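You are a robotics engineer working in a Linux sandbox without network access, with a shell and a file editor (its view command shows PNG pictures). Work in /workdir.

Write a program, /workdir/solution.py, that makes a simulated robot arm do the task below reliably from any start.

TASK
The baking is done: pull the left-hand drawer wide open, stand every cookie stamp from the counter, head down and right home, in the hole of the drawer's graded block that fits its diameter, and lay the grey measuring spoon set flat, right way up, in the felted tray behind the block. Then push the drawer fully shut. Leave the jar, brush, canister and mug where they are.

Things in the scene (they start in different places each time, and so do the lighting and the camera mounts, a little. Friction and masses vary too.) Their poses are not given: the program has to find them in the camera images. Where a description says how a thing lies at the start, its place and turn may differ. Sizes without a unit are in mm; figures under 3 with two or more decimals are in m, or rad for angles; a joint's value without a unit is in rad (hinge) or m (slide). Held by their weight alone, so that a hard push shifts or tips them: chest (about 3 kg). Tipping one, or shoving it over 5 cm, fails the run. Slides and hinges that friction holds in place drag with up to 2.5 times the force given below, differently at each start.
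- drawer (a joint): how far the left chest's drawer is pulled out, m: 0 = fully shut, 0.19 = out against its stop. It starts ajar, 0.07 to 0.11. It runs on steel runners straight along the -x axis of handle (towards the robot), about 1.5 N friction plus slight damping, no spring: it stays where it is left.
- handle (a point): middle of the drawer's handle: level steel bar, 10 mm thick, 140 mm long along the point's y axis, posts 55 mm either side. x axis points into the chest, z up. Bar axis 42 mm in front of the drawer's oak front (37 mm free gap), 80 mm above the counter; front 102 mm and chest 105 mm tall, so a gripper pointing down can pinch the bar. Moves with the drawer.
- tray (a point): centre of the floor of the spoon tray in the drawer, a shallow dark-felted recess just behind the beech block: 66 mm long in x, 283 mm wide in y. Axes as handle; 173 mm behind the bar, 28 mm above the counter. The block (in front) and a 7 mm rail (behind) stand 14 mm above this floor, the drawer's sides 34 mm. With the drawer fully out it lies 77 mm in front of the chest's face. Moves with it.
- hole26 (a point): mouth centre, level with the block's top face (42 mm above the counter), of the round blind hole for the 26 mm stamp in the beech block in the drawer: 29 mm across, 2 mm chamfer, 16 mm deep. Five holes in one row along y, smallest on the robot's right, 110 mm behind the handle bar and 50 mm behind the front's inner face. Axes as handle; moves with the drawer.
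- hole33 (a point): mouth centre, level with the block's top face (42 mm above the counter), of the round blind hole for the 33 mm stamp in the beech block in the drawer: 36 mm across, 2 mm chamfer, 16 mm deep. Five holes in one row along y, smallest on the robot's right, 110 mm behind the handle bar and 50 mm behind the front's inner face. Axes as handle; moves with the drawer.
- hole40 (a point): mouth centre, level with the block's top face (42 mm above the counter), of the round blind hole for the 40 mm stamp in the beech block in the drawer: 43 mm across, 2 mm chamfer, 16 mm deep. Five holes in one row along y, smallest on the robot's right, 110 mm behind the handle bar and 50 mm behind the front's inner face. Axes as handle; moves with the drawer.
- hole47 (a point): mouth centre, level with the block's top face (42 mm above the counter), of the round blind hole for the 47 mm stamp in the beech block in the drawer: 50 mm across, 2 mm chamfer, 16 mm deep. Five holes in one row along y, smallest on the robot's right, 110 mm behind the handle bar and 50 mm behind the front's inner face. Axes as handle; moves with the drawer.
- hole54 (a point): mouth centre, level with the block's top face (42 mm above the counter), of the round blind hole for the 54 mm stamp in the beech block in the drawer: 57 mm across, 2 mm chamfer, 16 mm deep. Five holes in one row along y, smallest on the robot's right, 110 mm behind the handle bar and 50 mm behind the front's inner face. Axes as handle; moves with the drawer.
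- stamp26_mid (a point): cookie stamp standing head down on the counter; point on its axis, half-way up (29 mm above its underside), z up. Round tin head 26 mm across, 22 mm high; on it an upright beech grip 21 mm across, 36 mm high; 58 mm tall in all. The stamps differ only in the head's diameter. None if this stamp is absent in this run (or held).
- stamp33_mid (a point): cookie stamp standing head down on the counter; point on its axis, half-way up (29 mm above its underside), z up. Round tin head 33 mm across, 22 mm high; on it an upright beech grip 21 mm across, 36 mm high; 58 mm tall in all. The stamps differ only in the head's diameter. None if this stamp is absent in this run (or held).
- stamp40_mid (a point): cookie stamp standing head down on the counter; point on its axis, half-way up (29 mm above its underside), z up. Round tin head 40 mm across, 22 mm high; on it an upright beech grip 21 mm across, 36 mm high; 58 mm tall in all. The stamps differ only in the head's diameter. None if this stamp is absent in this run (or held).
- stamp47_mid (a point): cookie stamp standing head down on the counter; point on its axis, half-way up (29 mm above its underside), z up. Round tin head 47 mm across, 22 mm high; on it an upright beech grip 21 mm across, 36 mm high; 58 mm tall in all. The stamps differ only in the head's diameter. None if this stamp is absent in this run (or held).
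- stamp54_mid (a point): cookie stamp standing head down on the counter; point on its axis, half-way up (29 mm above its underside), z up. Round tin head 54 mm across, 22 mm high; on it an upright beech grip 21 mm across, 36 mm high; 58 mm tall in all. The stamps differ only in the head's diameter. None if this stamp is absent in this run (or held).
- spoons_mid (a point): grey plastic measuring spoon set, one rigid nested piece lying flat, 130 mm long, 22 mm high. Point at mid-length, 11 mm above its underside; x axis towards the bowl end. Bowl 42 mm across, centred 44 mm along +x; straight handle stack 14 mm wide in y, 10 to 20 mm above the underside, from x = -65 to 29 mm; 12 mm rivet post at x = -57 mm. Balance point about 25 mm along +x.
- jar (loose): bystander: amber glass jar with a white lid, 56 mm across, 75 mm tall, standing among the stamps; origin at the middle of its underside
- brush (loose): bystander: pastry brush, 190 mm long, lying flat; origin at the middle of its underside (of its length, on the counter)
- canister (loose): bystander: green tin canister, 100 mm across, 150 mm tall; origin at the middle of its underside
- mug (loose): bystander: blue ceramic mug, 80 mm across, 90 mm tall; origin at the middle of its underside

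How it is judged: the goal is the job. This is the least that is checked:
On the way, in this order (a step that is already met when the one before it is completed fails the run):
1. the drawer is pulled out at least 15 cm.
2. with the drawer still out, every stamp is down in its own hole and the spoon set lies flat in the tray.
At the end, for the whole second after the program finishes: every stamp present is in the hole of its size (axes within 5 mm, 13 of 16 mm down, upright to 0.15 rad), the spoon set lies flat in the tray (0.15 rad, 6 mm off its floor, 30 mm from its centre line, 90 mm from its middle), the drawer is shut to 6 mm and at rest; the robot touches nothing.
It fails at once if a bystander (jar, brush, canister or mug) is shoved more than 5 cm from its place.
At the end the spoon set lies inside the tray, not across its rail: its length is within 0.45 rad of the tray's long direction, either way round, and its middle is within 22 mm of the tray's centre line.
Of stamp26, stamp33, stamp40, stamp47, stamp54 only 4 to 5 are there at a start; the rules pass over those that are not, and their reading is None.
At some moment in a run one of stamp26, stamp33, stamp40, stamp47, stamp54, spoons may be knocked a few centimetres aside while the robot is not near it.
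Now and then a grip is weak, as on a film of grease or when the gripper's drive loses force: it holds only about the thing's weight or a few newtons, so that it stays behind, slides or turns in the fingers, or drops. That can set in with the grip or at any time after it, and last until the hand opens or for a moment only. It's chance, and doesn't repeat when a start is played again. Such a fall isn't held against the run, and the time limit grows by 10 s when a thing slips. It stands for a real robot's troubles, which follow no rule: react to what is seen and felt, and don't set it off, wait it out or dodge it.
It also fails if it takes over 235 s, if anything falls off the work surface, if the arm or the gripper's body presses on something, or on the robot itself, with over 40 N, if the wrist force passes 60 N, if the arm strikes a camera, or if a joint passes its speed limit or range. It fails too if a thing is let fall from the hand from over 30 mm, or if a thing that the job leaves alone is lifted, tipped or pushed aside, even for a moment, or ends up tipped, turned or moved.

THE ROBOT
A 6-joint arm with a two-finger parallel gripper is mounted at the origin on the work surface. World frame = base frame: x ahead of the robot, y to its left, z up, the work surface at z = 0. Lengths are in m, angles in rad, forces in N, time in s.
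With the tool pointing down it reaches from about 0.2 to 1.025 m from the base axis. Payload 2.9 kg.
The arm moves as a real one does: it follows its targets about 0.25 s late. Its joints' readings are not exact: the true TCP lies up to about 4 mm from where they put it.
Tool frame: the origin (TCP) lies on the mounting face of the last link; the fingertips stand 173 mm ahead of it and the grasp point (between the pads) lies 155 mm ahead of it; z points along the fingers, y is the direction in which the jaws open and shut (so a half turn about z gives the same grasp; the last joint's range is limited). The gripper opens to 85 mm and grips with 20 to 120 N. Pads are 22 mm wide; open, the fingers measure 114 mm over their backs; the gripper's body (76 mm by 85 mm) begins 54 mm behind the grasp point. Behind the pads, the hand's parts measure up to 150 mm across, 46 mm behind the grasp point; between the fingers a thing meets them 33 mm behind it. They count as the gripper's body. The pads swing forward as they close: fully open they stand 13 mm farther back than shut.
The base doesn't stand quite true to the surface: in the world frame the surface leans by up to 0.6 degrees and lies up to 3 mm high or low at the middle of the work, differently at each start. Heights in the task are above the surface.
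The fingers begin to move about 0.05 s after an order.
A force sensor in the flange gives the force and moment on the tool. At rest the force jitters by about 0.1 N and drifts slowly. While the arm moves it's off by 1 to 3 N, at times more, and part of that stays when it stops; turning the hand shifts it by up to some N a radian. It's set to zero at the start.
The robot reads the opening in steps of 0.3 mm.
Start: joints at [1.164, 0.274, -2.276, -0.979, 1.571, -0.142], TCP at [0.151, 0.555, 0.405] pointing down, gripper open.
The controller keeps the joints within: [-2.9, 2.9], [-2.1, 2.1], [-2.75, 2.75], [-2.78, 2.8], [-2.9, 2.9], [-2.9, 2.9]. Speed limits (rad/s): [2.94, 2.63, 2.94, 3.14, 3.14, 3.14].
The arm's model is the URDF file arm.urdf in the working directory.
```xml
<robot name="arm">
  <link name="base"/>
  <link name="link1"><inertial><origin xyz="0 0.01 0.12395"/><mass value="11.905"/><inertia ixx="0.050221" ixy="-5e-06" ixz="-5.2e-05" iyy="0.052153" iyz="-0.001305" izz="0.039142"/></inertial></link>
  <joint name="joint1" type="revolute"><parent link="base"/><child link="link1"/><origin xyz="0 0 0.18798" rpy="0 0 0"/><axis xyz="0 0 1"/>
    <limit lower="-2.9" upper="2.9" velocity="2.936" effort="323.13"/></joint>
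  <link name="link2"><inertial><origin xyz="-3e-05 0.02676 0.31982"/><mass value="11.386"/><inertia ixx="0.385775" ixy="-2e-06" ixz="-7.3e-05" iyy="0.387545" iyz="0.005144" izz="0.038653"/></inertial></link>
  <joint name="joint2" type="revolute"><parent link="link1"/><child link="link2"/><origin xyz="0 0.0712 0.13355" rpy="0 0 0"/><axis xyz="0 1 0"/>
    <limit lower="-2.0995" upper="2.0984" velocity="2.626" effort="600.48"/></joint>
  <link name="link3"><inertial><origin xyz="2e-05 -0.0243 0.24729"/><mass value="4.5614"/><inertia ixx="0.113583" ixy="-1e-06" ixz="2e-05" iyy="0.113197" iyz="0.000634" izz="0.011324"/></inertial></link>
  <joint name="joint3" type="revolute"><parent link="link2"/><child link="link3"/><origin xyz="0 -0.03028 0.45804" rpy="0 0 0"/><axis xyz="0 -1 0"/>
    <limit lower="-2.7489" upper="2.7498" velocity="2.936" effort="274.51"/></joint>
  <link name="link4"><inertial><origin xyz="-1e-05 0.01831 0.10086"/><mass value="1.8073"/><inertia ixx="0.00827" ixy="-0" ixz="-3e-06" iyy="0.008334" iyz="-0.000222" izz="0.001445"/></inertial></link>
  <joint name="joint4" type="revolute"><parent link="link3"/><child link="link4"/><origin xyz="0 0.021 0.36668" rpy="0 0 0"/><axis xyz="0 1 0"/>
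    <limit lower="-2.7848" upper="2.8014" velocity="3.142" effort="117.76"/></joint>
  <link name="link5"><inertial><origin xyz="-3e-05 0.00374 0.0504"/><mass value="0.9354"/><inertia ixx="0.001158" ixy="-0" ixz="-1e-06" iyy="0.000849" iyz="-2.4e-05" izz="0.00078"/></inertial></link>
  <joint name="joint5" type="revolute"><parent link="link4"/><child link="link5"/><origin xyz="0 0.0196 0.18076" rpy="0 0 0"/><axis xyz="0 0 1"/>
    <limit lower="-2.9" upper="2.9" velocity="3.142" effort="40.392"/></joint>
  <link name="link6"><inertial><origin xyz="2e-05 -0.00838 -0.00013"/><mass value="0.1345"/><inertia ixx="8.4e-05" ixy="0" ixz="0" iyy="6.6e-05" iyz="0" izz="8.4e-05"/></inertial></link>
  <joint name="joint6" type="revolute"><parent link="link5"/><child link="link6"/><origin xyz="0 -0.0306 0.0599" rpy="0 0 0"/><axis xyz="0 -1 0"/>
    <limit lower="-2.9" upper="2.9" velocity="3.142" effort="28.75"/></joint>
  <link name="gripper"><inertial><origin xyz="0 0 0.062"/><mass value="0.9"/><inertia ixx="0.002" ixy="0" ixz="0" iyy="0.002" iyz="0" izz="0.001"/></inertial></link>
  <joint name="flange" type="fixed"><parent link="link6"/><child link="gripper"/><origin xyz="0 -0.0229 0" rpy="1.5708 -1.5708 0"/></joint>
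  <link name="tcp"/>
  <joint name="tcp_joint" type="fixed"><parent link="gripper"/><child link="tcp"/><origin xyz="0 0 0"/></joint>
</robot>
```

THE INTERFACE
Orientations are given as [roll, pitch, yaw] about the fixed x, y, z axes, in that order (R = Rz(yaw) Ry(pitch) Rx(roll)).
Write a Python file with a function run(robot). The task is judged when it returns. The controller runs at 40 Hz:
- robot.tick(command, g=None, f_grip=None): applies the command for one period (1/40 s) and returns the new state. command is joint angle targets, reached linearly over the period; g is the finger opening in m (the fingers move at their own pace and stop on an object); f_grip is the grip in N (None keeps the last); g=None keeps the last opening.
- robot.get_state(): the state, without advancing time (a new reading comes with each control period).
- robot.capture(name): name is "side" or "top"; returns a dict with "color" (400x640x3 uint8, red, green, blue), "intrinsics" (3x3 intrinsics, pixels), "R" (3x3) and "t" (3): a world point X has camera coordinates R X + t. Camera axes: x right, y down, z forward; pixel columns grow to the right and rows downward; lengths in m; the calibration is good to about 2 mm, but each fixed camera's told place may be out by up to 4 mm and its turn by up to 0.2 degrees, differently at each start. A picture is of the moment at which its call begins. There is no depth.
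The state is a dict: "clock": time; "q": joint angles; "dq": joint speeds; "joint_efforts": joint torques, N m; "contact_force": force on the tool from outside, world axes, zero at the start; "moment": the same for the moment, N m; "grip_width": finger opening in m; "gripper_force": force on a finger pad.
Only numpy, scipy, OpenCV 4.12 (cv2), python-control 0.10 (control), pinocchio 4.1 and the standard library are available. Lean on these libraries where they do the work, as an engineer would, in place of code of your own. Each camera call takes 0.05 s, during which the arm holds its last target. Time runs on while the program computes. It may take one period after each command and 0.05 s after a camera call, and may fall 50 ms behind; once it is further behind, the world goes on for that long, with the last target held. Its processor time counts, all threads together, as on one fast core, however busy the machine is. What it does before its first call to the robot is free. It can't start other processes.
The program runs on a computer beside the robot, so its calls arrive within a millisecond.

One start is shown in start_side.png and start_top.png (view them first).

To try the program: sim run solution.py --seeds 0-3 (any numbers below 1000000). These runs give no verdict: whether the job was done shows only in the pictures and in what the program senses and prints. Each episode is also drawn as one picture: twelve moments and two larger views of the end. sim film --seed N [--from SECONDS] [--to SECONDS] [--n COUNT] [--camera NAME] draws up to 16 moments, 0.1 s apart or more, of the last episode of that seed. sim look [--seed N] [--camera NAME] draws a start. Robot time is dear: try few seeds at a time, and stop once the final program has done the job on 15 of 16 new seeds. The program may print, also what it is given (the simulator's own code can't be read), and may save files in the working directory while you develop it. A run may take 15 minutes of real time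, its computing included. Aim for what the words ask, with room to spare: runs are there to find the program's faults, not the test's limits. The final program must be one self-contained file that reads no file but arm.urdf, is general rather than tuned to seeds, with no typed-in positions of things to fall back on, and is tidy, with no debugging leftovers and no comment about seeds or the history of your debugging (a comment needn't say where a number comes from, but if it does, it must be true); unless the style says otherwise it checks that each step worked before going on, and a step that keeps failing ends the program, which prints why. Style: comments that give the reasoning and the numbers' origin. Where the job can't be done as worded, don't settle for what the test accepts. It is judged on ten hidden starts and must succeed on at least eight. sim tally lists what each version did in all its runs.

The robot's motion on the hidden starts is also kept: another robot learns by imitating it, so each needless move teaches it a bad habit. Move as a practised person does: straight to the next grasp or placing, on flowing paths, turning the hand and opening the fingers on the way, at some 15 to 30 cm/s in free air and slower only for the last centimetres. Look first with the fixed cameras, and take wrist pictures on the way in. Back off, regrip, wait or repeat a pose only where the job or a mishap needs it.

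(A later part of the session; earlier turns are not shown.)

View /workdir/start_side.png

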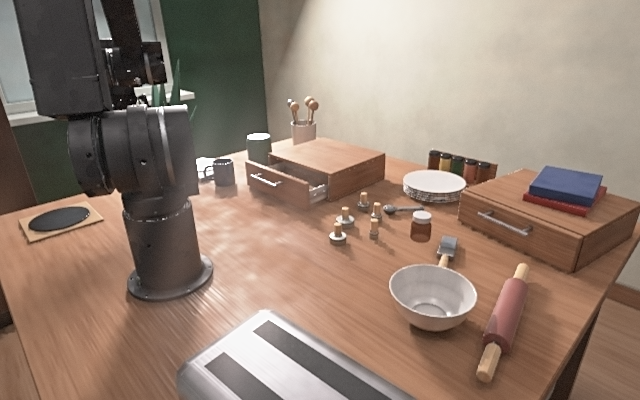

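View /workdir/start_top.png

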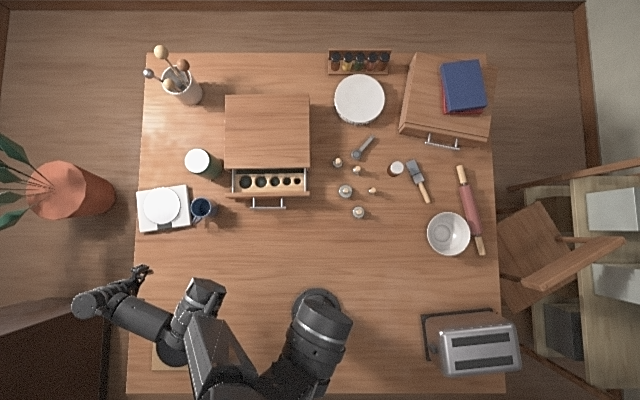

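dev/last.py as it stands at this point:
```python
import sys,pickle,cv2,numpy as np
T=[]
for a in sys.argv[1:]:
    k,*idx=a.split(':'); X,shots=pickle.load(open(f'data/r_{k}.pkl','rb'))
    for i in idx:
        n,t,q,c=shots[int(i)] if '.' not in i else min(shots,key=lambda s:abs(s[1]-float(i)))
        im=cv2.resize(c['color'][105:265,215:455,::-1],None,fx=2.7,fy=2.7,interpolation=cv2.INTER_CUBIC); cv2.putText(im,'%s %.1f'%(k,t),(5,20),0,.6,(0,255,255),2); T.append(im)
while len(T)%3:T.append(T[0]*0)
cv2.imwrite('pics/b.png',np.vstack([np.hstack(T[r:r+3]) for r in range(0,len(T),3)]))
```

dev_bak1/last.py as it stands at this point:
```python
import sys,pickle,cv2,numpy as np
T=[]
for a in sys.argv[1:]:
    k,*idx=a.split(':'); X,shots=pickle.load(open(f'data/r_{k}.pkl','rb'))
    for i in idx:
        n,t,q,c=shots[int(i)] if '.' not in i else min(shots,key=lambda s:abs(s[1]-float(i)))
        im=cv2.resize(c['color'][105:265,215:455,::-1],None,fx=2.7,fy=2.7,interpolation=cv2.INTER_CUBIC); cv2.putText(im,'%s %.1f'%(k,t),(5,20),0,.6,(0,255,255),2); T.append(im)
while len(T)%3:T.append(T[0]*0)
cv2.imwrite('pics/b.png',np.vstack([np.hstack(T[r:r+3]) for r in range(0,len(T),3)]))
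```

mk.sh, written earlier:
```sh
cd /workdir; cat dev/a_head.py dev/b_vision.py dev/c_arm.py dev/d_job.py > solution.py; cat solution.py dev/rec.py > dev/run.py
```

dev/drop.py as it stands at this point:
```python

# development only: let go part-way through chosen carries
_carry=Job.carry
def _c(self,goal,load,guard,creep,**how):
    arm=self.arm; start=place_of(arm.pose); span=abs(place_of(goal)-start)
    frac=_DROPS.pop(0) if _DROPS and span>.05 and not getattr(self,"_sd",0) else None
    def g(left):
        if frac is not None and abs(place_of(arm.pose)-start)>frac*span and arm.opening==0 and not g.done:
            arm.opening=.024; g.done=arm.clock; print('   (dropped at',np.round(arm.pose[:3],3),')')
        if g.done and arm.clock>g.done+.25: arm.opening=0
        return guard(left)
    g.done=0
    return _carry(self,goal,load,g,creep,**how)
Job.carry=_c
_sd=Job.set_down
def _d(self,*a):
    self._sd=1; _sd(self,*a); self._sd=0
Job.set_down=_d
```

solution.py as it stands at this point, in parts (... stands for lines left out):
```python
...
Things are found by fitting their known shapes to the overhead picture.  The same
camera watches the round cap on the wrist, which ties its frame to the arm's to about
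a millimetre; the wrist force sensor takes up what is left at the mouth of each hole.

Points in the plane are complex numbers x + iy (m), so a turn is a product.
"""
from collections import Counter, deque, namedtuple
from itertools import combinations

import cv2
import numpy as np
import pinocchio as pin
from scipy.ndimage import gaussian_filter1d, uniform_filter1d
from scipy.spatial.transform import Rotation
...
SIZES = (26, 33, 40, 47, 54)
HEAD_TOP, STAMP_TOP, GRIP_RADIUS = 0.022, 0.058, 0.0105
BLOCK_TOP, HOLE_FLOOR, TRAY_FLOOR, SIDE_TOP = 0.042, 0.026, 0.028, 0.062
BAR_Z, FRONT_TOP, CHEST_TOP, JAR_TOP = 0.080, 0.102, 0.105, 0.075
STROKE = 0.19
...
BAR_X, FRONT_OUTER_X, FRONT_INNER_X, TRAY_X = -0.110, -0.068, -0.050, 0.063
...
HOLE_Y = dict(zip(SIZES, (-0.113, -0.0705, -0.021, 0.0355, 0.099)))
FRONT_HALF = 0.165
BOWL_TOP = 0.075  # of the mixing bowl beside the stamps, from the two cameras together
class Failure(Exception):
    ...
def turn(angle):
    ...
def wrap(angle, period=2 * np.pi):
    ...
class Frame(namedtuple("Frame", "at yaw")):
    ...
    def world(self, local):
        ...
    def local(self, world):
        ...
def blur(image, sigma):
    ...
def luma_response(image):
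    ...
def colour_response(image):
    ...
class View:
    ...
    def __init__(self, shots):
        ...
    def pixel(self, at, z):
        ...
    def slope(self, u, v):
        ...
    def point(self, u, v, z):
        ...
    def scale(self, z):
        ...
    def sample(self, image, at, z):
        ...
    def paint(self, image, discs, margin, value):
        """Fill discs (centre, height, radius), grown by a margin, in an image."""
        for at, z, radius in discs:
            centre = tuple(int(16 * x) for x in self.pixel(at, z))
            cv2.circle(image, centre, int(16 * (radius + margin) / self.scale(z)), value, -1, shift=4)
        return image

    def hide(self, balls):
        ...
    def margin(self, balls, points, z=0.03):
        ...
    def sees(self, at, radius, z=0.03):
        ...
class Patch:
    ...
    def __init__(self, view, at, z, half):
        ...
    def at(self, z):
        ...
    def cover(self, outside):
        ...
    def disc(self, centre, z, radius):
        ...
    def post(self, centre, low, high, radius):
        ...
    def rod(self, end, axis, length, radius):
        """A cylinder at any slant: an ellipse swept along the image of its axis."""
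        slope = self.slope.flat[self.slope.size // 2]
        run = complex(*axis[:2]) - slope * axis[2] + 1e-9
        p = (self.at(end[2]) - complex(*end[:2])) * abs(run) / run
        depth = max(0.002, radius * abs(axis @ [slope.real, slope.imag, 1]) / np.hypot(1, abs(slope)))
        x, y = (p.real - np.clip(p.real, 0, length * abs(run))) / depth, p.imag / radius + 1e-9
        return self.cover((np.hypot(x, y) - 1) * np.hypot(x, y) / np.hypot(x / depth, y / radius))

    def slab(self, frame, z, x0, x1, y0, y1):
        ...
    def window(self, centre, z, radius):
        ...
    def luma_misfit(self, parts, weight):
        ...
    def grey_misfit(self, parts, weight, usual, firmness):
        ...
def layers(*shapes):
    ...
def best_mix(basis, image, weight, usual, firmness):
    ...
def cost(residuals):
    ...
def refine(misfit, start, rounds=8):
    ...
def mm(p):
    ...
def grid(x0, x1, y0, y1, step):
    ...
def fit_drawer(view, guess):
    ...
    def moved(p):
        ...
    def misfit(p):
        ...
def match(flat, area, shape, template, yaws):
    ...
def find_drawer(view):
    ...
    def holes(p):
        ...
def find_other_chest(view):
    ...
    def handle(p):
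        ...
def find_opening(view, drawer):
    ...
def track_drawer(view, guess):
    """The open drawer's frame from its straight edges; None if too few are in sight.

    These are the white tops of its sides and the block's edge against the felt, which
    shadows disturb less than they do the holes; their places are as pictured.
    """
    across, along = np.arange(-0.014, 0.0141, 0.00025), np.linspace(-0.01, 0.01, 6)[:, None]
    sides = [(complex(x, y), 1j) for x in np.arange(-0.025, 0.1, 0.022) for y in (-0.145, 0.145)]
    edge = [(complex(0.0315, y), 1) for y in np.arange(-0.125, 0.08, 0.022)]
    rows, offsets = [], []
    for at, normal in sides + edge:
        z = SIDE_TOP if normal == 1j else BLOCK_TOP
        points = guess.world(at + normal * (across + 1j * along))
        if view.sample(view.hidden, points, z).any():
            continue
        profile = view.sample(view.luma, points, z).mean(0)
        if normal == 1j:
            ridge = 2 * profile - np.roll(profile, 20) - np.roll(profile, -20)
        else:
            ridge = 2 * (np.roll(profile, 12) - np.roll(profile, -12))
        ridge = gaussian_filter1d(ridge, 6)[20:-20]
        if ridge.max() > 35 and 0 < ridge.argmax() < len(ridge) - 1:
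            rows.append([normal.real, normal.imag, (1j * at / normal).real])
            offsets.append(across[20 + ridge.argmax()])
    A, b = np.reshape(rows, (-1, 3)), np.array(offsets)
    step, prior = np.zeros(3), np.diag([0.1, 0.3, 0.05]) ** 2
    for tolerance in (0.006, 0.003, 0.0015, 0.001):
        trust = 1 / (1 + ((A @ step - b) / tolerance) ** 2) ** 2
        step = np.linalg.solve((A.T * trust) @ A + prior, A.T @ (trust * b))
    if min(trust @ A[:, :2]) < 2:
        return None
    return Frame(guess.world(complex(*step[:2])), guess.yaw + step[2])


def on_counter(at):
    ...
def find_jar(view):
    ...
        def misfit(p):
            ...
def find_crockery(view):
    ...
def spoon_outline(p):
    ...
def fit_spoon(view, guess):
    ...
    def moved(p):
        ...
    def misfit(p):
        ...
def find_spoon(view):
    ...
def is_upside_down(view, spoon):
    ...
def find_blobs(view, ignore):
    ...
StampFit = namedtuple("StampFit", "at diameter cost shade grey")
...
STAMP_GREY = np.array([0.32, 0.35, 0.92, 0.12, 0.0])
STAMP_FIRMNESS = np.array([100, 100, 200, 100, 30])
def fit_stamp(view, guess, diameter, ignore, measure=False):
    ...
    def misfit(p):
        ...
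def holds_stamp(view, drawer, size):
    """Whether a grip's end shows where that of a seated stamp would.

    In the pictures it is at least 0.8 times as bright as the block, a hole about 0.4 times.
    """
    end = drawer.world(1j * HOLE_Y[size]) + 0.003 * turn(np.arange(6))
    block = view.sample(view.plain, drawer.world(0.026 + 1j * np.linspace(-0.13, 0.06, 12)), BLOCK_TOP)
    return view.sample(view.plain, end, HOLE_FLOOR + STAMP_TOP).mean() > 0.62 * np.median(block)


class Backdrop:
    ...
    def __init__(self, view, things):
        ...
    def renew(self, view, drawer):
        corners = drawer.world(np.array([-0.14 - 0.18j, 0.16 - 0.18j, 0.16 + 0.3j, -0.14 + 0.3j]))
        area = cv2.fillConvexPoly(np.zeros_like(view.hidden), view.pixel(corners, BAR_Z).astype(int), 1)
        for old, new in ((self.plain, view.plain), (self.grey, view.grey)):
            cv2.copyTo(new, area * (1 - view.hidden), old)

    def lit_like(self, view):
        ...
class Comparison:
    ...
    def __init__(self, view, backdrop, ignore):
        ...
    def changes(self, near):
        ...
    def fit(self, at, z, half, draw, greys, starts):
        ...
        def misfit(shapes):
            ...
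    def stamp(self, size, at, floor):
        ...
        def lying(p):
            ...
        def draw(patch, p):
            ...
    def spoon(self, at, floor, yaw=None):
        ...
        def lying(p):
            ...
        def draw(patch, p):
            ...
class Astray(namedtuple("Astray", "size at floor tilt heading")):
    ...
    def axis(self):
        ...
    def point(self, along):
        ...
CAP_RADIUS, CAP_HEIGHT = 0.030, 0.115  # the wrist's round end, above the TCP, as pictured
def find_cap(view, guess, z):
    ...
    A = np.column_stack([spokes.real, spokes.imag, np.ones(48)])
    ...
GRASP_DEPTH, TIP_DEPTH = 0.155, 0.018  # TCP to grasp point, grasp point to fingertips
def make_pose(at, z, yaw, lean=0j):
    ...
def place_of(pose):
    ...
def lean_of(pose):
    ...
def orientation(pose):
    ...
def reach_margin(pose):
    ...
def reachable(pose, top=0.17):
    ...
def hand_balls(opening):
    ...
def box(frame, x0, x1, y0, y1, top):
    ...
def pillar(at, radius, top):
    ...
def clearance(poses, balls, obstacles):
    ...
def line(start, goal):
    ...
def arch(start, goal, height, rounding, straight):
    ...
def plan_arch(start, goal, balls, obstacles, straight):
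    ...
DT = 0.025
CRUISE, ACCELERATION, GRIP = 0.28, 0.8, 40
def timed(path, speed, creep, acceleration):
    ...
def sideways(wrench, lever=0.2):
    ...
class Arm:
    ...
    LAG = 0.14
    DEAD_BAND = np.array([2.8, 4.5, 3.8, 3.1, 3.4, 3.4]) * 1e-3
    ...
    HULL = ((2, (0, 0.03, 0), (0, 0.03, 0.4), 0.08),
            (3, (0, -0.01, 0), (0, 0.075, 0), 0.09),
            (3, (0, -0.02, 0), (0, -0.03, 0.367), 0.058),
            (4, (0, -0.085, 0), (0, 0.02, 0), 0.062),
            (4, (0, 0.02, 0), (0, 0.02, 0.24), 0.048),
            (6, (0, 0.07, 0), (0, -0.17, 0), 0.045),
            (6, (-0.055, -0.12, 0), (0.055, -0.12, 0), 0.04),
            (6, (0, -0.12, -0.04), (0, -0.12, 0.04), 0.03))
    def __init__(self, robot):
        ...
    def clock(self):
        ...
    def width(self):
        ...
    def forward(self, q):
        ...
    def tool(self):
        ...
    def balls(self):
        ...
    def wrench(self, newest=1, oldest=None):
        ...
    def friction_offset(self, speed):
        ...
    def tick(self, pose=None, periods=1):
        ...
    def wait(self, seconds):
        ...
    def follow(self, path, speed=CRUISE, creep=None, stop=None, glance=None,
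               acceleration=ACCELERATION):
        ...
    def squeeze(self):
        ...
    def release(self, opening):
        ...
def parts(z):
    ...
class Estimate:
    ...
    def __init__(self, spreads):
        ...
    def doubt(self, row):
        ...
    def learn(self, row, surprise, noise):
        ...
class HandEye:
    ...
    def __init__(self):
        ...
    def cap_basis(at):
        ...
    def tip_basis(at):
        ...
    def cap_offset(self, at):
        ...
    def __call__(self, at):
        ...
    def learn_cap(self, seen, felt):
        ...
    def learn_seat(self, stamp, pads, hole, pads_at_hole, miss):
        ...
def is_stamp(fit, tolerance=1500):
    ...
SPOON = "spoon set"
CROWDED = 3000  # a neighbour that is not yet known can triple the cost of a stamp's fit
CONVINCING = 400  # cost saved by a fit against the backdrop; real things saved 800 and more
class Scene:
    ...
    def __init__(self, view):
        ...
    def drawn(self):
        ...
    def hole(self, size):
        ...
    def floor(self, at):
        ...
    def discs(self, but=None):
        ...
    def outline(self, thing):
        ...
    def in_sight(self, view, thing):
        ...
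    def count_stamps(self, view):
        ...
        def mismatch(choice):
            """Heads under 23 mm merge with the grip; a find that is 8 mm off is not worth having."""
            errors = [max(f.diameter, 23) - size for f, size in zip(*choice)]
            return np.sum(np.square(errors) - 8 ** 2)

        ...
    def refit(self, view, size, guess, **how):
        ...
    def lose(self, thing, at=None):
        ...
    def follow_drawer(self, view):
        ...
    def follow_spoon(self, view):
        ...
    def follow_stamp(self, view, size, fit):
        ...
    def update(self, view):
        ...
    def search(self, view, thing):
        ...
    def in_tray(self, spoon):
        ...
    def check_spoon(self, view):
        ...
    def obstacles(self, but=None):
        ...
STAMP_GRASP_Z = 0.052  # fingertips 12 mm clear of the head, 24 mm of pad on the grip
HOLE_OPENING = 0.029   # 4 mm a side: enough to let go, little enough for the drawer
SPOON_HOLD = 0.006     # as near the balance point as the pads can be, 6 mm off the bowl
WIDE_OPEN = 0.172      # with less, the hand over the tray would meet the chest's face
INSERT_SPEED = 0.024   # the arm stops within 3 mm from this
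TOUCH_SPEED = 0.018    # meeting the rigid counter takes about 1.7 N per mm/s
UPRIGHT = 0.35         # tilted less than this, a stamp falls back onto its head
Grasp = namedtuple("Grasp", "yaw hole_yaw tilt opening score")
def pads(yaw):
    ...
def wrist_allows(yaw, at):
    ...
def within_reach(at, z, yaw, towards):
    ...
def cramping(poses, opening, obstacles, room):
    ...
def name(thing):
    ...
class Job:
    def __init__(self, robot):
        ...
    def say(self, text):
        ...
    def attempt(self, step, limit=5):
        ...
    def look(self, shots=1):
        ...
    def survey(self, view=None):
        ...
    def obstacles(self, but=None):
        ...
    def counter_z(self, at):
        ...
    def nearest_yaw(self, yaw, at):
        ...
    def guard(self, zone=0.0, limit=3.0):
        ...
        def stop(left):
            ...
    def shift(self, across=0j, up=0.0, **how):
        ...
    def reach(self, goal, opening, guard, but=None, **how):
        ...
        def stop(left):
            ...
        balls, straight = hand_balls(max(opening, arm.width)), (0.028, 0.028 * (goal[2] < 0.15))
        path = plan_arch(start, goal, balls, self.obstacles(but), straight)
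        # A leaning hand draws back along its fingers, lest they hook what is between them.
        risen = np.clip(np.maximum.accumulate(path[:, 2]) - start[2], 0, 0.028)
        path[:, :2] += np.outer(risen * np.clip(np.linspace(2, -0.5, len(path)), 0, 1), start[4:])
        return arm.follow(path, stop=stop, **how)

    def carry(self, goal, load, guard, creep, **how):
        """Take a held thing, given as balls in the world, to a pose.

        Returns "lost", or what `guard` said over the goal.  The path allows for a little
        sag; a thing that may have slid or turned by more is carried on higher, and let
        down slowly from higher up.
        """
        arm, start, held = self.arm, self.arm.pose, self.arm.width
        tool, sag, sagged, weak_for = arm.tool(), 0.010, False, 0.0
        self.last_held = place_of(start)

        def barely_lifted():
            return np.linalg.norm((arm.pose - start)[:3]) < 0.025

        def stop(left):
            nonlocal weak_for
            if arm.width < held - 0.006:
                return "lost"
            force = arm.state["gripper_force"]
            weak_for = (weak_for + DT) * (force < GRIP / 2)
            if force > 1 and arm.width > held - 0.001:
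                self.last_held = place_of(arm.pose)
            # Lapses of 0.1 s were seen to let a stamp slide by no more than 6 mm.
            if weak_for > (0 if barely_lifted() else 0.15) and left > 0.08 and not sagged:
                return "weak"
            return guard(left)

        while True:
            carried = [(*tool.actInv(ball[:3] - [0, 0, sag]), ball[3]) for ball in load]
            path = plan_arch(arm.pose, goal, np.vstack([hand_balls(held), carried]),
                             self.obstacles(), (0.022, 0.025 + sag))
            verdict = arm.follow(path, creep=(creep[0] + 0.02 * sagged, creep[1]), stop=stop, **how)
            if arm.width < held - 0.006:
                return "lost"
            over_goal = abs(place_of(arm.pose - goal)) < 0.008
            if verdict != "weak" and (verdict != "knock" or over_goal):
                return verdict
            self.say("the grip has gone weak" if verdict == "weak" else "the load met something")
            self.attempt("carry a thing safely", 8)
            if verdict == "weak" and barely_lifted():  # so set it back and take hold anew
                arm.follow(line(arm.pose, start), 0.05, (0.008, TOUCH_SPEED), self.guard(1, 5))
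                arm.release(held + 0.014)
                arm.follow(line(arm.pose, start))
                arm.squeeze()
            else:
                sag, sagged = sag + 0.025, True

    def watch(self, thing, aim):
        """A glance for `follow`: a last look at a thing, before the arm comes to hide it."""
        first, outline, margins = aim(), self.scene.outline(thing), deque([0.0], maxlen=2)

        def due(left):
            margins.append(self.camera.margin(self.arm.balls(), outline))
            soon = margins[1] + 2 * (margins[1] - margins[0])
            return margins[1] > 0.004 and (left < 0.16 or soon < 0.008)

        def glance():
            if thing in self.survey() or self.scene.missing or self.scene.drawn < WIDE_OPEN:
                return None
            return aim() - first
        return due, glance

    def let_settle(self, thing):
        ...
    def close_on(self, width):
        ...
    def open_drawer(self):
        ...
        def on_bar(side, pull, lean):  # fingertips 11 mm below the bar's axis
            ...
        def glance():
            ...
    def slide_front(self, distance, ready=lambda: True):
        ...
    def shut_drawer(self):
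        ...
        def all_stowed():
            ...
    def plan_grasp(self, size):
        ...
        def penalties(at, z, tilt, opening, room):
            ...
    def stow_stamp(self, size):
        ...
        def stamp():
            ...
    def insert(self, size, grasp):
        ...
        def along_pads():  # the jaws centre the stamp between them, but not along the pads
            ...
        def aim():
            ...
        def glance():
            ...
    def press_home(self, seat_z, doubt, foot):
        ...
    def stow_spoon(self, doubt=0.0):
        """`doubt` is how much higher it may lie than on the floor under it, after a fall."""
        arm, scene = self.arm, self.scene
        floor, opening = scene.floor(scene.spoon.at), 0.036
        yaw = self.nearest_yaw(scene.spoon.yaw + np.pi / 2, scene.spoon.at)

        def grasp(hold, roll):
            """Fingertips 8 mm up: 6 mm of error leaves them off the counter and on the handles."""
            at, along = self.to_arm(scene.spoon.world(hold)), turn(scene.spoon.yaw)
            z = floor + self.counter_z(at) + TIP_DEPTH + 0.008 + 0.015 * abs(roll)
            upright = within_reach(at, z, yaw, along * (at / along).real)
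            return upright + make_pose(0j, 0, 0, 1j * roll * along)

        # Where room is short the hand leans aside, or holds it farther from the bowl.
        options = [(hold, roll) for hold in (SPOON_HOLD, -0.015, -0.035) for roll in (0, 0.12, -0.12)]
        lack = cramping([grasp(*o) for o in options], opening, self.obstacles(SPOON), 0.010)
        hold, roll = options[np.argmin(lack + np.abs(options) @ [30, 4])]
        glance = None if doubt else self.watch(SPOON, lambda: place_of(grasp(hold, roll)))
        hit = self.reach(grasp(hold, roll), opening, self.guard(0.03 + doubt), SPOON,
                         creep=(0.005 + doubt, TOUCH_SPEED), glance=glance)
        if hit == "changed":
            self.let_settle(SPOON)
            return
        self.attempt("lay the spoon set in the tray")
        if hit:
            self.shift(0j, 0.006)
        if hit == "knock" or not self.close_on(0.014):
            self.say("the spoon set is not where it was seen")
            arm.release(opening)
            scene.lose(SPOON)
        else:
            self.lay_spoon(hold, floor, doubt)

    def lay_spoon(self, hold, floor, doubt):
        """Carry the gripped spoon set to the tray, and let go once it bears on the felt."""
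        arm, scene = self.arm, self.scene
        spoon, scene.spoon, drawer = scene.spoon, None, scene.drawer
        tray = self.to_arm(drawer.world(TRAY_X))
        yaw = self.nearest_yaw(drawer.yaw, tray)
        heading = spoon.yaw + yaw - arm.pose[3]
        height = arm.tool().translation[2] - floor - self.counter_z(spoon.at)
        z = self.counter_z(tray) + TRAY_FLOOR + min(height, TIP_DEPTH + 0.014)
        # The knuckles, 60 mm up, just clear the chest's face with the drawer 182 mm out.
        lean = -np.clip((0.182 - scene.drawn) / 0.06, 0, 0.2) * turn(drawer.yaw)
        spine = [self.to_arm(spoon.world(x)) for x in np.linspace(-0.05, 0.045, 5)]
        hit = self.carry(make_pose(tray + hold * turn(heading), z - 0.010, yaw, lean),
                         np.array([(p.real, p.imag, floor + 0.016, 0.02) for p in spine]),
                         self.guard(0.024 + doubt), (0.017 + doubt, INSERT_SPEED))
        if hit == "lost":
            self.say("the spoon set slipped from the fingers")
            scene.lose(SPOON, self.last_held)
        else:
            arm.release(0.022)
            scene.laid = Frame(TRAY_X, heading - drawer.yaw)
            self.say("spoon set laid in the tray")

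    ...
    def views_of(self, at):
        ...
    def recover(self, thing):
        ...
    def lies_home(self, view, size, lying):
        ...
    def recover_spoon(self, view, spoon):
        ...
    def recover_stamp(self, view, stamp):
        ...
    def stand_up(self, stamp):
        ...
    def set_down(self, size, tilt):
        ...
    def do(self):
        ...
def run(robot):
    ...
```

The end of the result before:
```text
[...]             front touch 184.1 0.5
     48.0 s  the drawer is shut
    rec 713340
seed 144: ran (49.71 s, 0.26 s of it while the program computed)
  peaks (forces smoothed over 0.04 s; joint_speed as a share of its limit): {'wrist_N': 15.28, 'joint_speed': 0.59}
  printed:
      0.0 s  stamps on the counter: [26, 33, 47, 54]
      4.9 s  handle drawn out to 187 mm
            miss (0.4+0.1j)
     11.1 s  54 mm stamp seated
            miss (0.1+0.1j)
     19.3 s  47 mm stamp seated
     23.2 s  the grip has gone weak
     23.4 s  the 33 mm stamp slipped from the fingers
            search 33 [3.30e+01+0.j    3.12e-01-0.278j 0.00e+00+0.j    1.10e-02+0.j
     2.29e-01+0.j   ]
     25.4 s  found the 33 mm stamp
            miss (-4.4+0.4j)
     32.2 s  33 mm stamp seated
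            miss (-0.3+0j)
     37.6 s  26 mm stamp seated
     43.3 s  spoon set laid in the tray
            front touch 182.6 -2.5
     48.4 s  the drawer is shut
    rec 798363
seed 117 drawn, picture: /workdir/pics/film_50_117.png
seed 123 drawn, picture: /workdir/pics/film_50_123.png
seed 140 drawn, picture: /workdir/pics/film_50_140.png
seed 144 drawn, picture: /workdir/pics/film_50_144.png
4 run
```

```bash
cd /workdir && wc -l solution.py; python3 - <<'EOF'
import pickle,numpy as np
np.set_printoptions(suppress=True,precision=1,linewidth=200)
for k,t0 in ((646489,16.3),(897454,32.0),(713340,32.6),(798363,23.2)):
    X,_=pickle.load(open(f'data/r_{k}.pkl','rb'))
    m=(X[:,0]>t0-.8)&(X[:,0]<t0+1.2); print(k,'\n F',X[m,17][::2],'\n w',X[m,16][::2]*1e3,'\n z',X[m,9][::2]*1e3)
EOF
python3 dev/last.py 646489:-1 897454:-1 713340:-1 798363:-1
```

View /workdir/pics/b.png

```text
1911 solution.py
646489 
 F [ 0.   0.   0.   0.   0.  39.9 39.3 39.3 39.3 39.2 30.9 18.9 16.8 16.4 16.3 16.3 16.3 16.3 16.3 16.3 16.3 16.3 16.3 16.3 16.3 16.3 16.3 16.3 16.3 16.3 16.3 16.3 16.3 16.3 16.3 16.3 16.3 16.3 16.3] 
 w [41.9 41.9 41.9 32.4 24.9 19.5 19.5 19.5 19.5 19.5 19.8 20.2 20.2 20.2 20.2 20.2 20.2 20.2 20.2 20.2 20.2 20.2 20.2 20.2 20.2 20.2 20.2 20.2 20.2 20.2 20.2 20.2 20.2 20.2 20.2 20.2 20.2 20.2 20.2] 
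 z [ 56.   54.7  53.5  52.2  52.2  52.4  52.4  52.5  52.5  52.5  52.9  55.3  60.1  67.1  75.5  84.1  91.2  95.8  97.1  96.5  96.2  98.  102.5 109.8 119.5 131.6 145.6 160.  173.3 184.5 193.1 199.5 204.1
 207.2 209.4 210.9 211.9 212.3 213. ]
897454 
 F [ 0.   0.   0.   0.   0.5 40.4 40.4 40.3 40.3 40.1 16.4 13.1 12.4 12.3 12.3 12.3 12.3 12.3 12.3 12.3 12.3 12.3 12.3 12.3 12.3 12.3 12.3 12.3 12.3 12.3 12.3 12.3 12.3 12.3 12.3 12.3 12.3 12.3 12.3] 
 w [41.9 41.9 36.2 28.7 21.1 19.5 19.5 19.5 19.5 19.5 20.5 20.5 20.5 20.5 20.5 20.5 20.5 20.5 20.5 20.5 20.5 20.5 20.5 20.5 20.5 20.5 20.5 20.5 20.5 20.5 20.5 20.5 20.5 20.5 20.5 20.5 20.5 20.5 20.5] 
 z [ 55.5  54.2  52.3  52.2  52.2  52.4  52.4  52.4  52.5  52.5  53.8  57.5  63.3  70.8  78.3  84.6  88.4  89.4  88.9  88.9  91.1  95.9 103.5 113.2 123.5 133.2 141.7 148.8 154.5 158.8 161.9 164.  165.4
 166.2 166.5 166.4 166.9 167.7 168.6]
713340 
 F [ 0.   0.   0.   0.   0.   0.2 40.  39.9 39.9 39.9 39.6 18.2 15.3 14.8 14.7 14.7 14.7 14.7 14.7 14.7 14.7 14.7 14.7 14.7 14.7 14.7 14.7 14.7 14.7 14.7 14.7 14.7 14.7 14.7 14.7 14.7 14.7 14.7 14.7] 
 w [41.9 41.9 41.9 41.9 32.4 24.9 19.5 19.5 19.5 19.5 19.5 20.2 20.2 20.5 20.5 20.5 20.5 20.5 20.5 20.5 20.5 20.5 20.5 20.5 20.5 20.5 20.5 20.5 20.5 20.5 20.5 20.5 20.5 20.5 20.5 20.5 20.5 20.5 20.5] 
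 z [ 58.4  56.   54.5  53.3  52.   52.   52.2  52.2  52.2  52.2  52.4  53.2  55.8  60.9  67.8  75.1  81.4  85.4  86.6  86.2  86.1  88.2  93.4 101.7 112.7 125.7 139.5 152.6 163.8 172.5 179.  182.  183.3
 183.6 183.1 182.2 181.3 180.7 180.4]
798363 
 F [ 0.   0.   0.   0.   0.1 39.6 39.6 39.6 39.4 39.4  6.3  3.5  2.4  1.3  0.   0.   0.   0.   0.   0.   0.   0.   0.   0.   0.   0.   0.   0.   0.   0.   0.   0.   0.   0.   0.   0.   0.   0.   0. ] 
 w [41.9 41.9 36.2 28.7 21.1 19.5 19.5 19.5 19.5 19.5 20.8 20.8 20.8 20.8 18.3 10.4  2.2  0.   0.   0.   0.   0.   0.   0.   0.   0.   0.   0.   2.5  9.4 17.  24.6 32.1 39.4 41.9 41.9 41.9 41.9 41.9] 
 z [ 55.7  54.4  52.4  52.3  52.3  52.5  52.5  52.5  52.5  52.5  53.7  57.3  63.2  70.6  78.3  84.8  89.   90.4  89.9  89.4  89.7  90.8  92.   92.8  93.7  95.8  99.8 106.2 115.4 126.7 138.5 149.3 158.3
 165.6 171.1 174.9 177.2 178.5 180.1]
```

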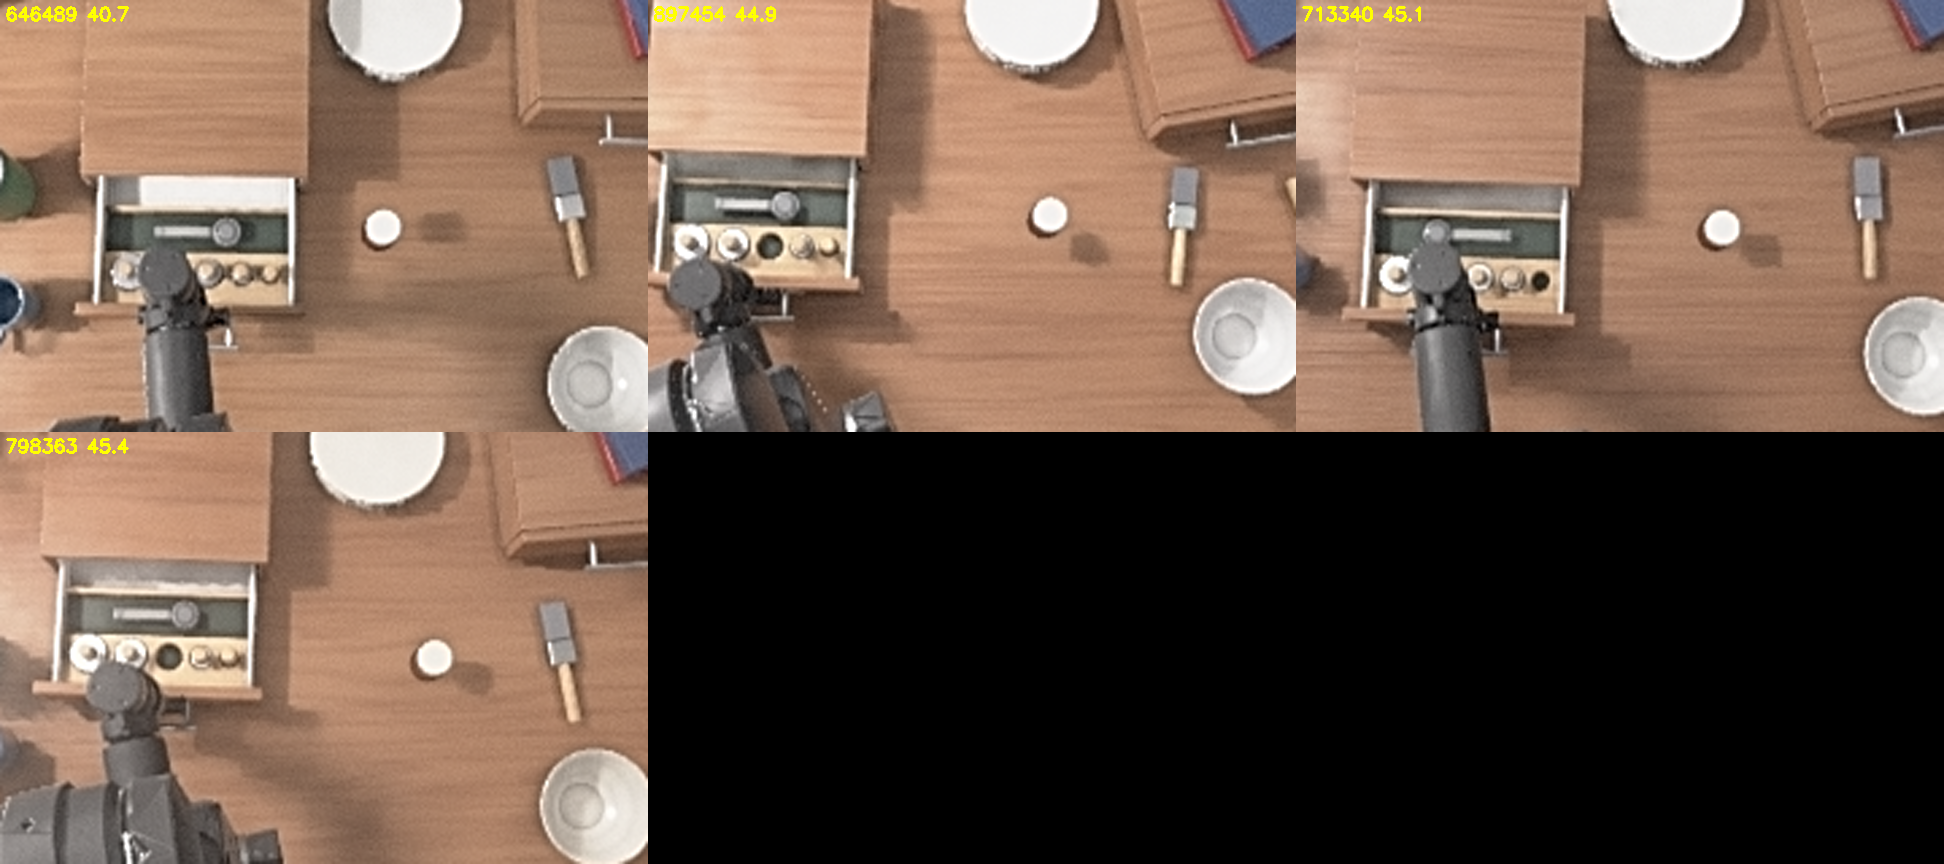

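```bash
cd /workdir && python3 - <<'EOF'
def R(a,b):
    global s
    assert a in s,a
    s=s.replace(a,b)
def B(a,b,new):
    global s
    i=s.index(a); j=s.index(b,i); s=s[:i]+new+s[j:]
p='dev/d_job.py'; s=open(p).read()
B("    def carry(","    def watch(",'''    def carry(self, goal, load, guard, creep, droop=0.005, **how):
        """Take a held thing, given as balls in the world, to a pose.

        Returns "lost", or what `guard` said over the goal.  A grip that goes weak as the
        thing is lifted is taken anew.  Later on, the thing is taken to hang lower by up
        to `droop`, on top of the 10 mm always allowed, and is let down slowly from higher.
        """
        arm, start, held = self.arm, self.arm.pose, self.arm.width
        tool, sag, wary, weak_for = arm.tool(), 0.010, False, 0.0
        self.last_held = place_of(start)

        def stop(left):
            nonlocal weak_for
            if arm.width < held - 0.006:
                return "lost"
            force = arm.state["gripper_force"]
            weak_for = (weak_for + DT) * (force < GRIP / 2)
            if force > 1 and arm.width > held - 0.001:
                self.last_held = place_of(arm.pose)
            if weak_for and np.linalg.norm((arm.pose - start)[:3]) < 0.022:
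                return "slack"
            # Lapses of 0.1 s were seen to let a stamp slide by no more than 6 mm.
            return "weak" if weak_for > 0.15 and left > 0.08 and not wary else guard(left)

        while True:
            carried = [(*tool.actInv(ball[:3] - [0, 0, sag]), ball[3]) for ball in load]
            path = plan_arch(arm.pose, goal, np.vstack([hand_balls(held), carried]),
                             self.obstacles(), (0.022 * (not wary), 0.025 + sag))
            verdict = arm.follow(path, creep=(creep[0] + 0.02 * wary, creep[1]), stop=stop, **how)
            if arm.width < held - 0.006:
                return "lost"
            struck = verdict == "knock" and abs(place_of(arm.pose - goal)) > 0.008
            if not struck and verdict not in ("slack", "weak"):
                return verdict
            self.say("the load met something" if struck else "the grip has gone weak")
            self.attempt("carry a thing safely", 8)
            if verdict == "slack":
                arm.follow(line(arm.pose, start), 0.08, (0.003, TOUCH_SPEED), self.guard(1, 5))
                arm.release(held + 0.014)
                arm.follow(line(arm.pose, start))
                arm.squeeze()
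            else:
                if struck:
                    self.shift(0j, 0.02)
                sag, wary = sag + (0.02 if struck else droop), True

''')
R("(0.017 + doubt, INSERT_SPEED))","(0.017 + doubt, INSERT_SPEED),\n                         droop=0.03)  # its bowl may swing down")
R('''        options = [(hold, roll) for hold in (SPOON_HOLD, -0.015, -0.035) for roll in (0, 0.12, -0.12)]
''','''        options = list(product((SPOON_HOLD, -0.015, -0.035), (0, 0.12, -0.12)))
''')
R('''"""Heads under 23 mm merge with the grip; a find that is 8 mm off is not worth having."""''','''"""Heads under 23 mm merge with the grip; a find that is 8 mm off is left out."""''')
open(p,'w').write(s)
p='dev/a_head.py'; s=open(p).read()
R("import combinations","import combinations, product"); open(p,'w').write(s)
p='dev/b_vision.py'; s=open(p).read()
R("complex(0.0315, y)","complex(0.0323, y)")
R("""shadows disturb less than they do the holes; their places are as pictured.""","""shadows disturb less than they do the holes.  Their places were measured in the
    pictures, the block's with a 0.8 mm correction from where stamps went in.""")
R("""            cv2.circle(image, centre, int(16 * (radius + margin) / self.scale(z)), value, -1, shift=4)
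""","""            size = int(16 * (radius + margin) / self.scale(z))
            cv2.circle(image, centre, size, value, -1, shift=4)
""")
R("""        depth = max(0.002, radius * abs(axis @ [slope.real, slope.imag, 1]) / np.hypot(1, abs(slope)))
""","""        facing = abs(axis @ [slope.real, slope.imag, 1]) / np.hypot(1, abs(slope))
        depth = max(0.002, radius * facing)
""")
R("""    block = view.sample(view.plain, drawer.world(0.026 + 1j * np.linspace(-0.13, 0.06, 12)), BLOCK_TOP)
""","""    behind_holes = drawer.world(0.026 + 1j * np.linspace(-0.13, 0.06, 12))
    block = view.sample(view.plain, behind_holes, BLOCK_TOP)
""")
R("""        area = cv2.fillConvexPoly(np.zeros_like(view.hidden), view.pixel(corners, BAR_Z).astype(int), 1)
""","""        area = np.zeros_like(view.hidden)
        cv2.fillConvexPoly(area, view.pixel(corners, BAR_Z).astype(int), 1)
""")
open(p,'w').write(s)
EOF
sed -i 's/def _c(self,goal,load,guard,creep,\*\*how)/def _c(self,goal,load,guard,creep,**how)/' dev/drop.py
sh dev/mk.sh; awk 'length>100{print FILENAME": "FNR": "length}' solution.py
(cat dev/run.py dev/drop.py; echo "_DROPS=[.93,None,.8,None,.03,None,.55,None,.9,None,.85]") > dev/run2.py; sim run dev/run2.py --seeds 7;  (cat dev/run.py dev/drop.py; echo "_DROPS=[None,.99,None,.5,None,.75,None,.04]") > dev/run2.py; sim run dev/run2.py --seeds 9
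```

```text
seed 7: ran (81.06 s, 0.81 s of it while the program computed)
  peaks (forces smoothed over 0.04 s; joint_speed as a share of its limit): {'wrist_N': 30.36, 'joint_speed': 0.6}
  printed:
      0.0 s  stamps on the counter: [26, 33, 40, 47, 54]
      4.5 s  handle drawn out to 187 mm
      8.4 s  the grip has gone weak
       (dropped at [0.501 0.318 0.143] )
     12.9 s  the 54 mm stamp slipped from the fingers
            search 54 [5.400e+01+0.j    4.880e-01+0.352j 4.200e-02+0.j    1.551e+00+0.j
     1.189e+00+0.j   ]
     14.9 s  found the 54 mm stamp
            search 54 [54.   +0.j     0.451-0.049j  0.   +0.j     0.085+0.j     0.478+0.j   ]
     27.1 s  found the 54 mm stamp
            miss (0.1+0j)
     33.5 s  54 mm stamp seated
     33.5 s  moved: 40 mm stamp
            search 40 [40.   +0.j     0.538+0.004j  0.   +0.j     1.397+0.j    -1.661+0.j   ]
     33.5 s  found the 40 mm stamp
            search 40 [40.   +0.j     0.449+0.021j  0.   +0.j     1.571+0.j     1.024+0.j   ]
     44.4 s  found the 40 mm stamp
            search 40 [40.   +0.j     0.451+0.018j  0.   +0.j     1.571+0.j     0.534+0.j   ]
     51.6 s  found the 40 mm stamp
            search 40 [40.   +0.j     0.451+0.017j  0.   +0.j     1.571+0.j     0.519+0.j   ]
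     59.8 s  found the 40 mm stamp
            search 40 [40.   +0.j     0.451+0.017j  0.   +0.j     1.571+0.j     0.52 +0.j   ]
     67.6 s  found the 40 mm stamp
            search 40 [40.   +0.j     0.447+0.019j  0.   +0.j     1.571+0.j     1.523+0.j   ]
     75.4 s  found the 40 mm stamp
    Stopped: 6 tries were not enough to recover the 40 mm stamp
    rec 485261
seed 7 drawn, picture: /workdir/pics/film_51_7.png
1 run
seed 9: stopped at 54.74 s: the force at the wrist passed 60 N (54.74 s, 0.47 s of it while the program computed)
  peaks (forces smoothed over 0.04 s; joint_speed as a share of its limit): {'wrist_N': 61.17, 'joint_speed': 0.5}
  printed:
      0.0 s  stamps on the counter: [26, 33, 40, 54]
      5.2 s  handle drawn out to 187 mm
            miss (0.3-0.3j)
     11.3 s  54 mm stamp seated
       (dropped at [0.52  0.107 0.13 ] )
     17.1 s  the 40 mm stamp slipped from the fingers
            search 40 [40.   +0.j     0.532+0.114j  0.042+0.j     0.282+0.j     0.329+0.j   ]
     18.9 s  found the 40 mm stamp
            search 40 [40.   +0.j     0.527-0.114j  0.   +0.j     0.092+0.j    -0.667+0.j   ]
     26.9 s  found the 40 mm stamp
            miss (0.1-0.1j)
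     32.4 s  40 mm stamp seated
       (dropped at [ 0.492 -0.065  0.172] )
     36.4 s  the grip has gone weak
     36.8 s  the 33 mm stamp slipped from the fingers
            search 33 [33.   +0.j     0.601-0.129j  0.   +0.j     1.571+0.j    -0.846+0.j   ]
     38.3 s  found the 33 mm stamp
            search 33 [33.   +0.j     0.424-0.284j  0.   +0.j     1.42 +0.j     1.896+0.j   ]
     50.2 s  found the 33 mm stamp
     54.4 s  the grip has gone weak
    rec 738567
seed 9 drawn, picture: /workdir/pics/film_52_9.png
1 run
```

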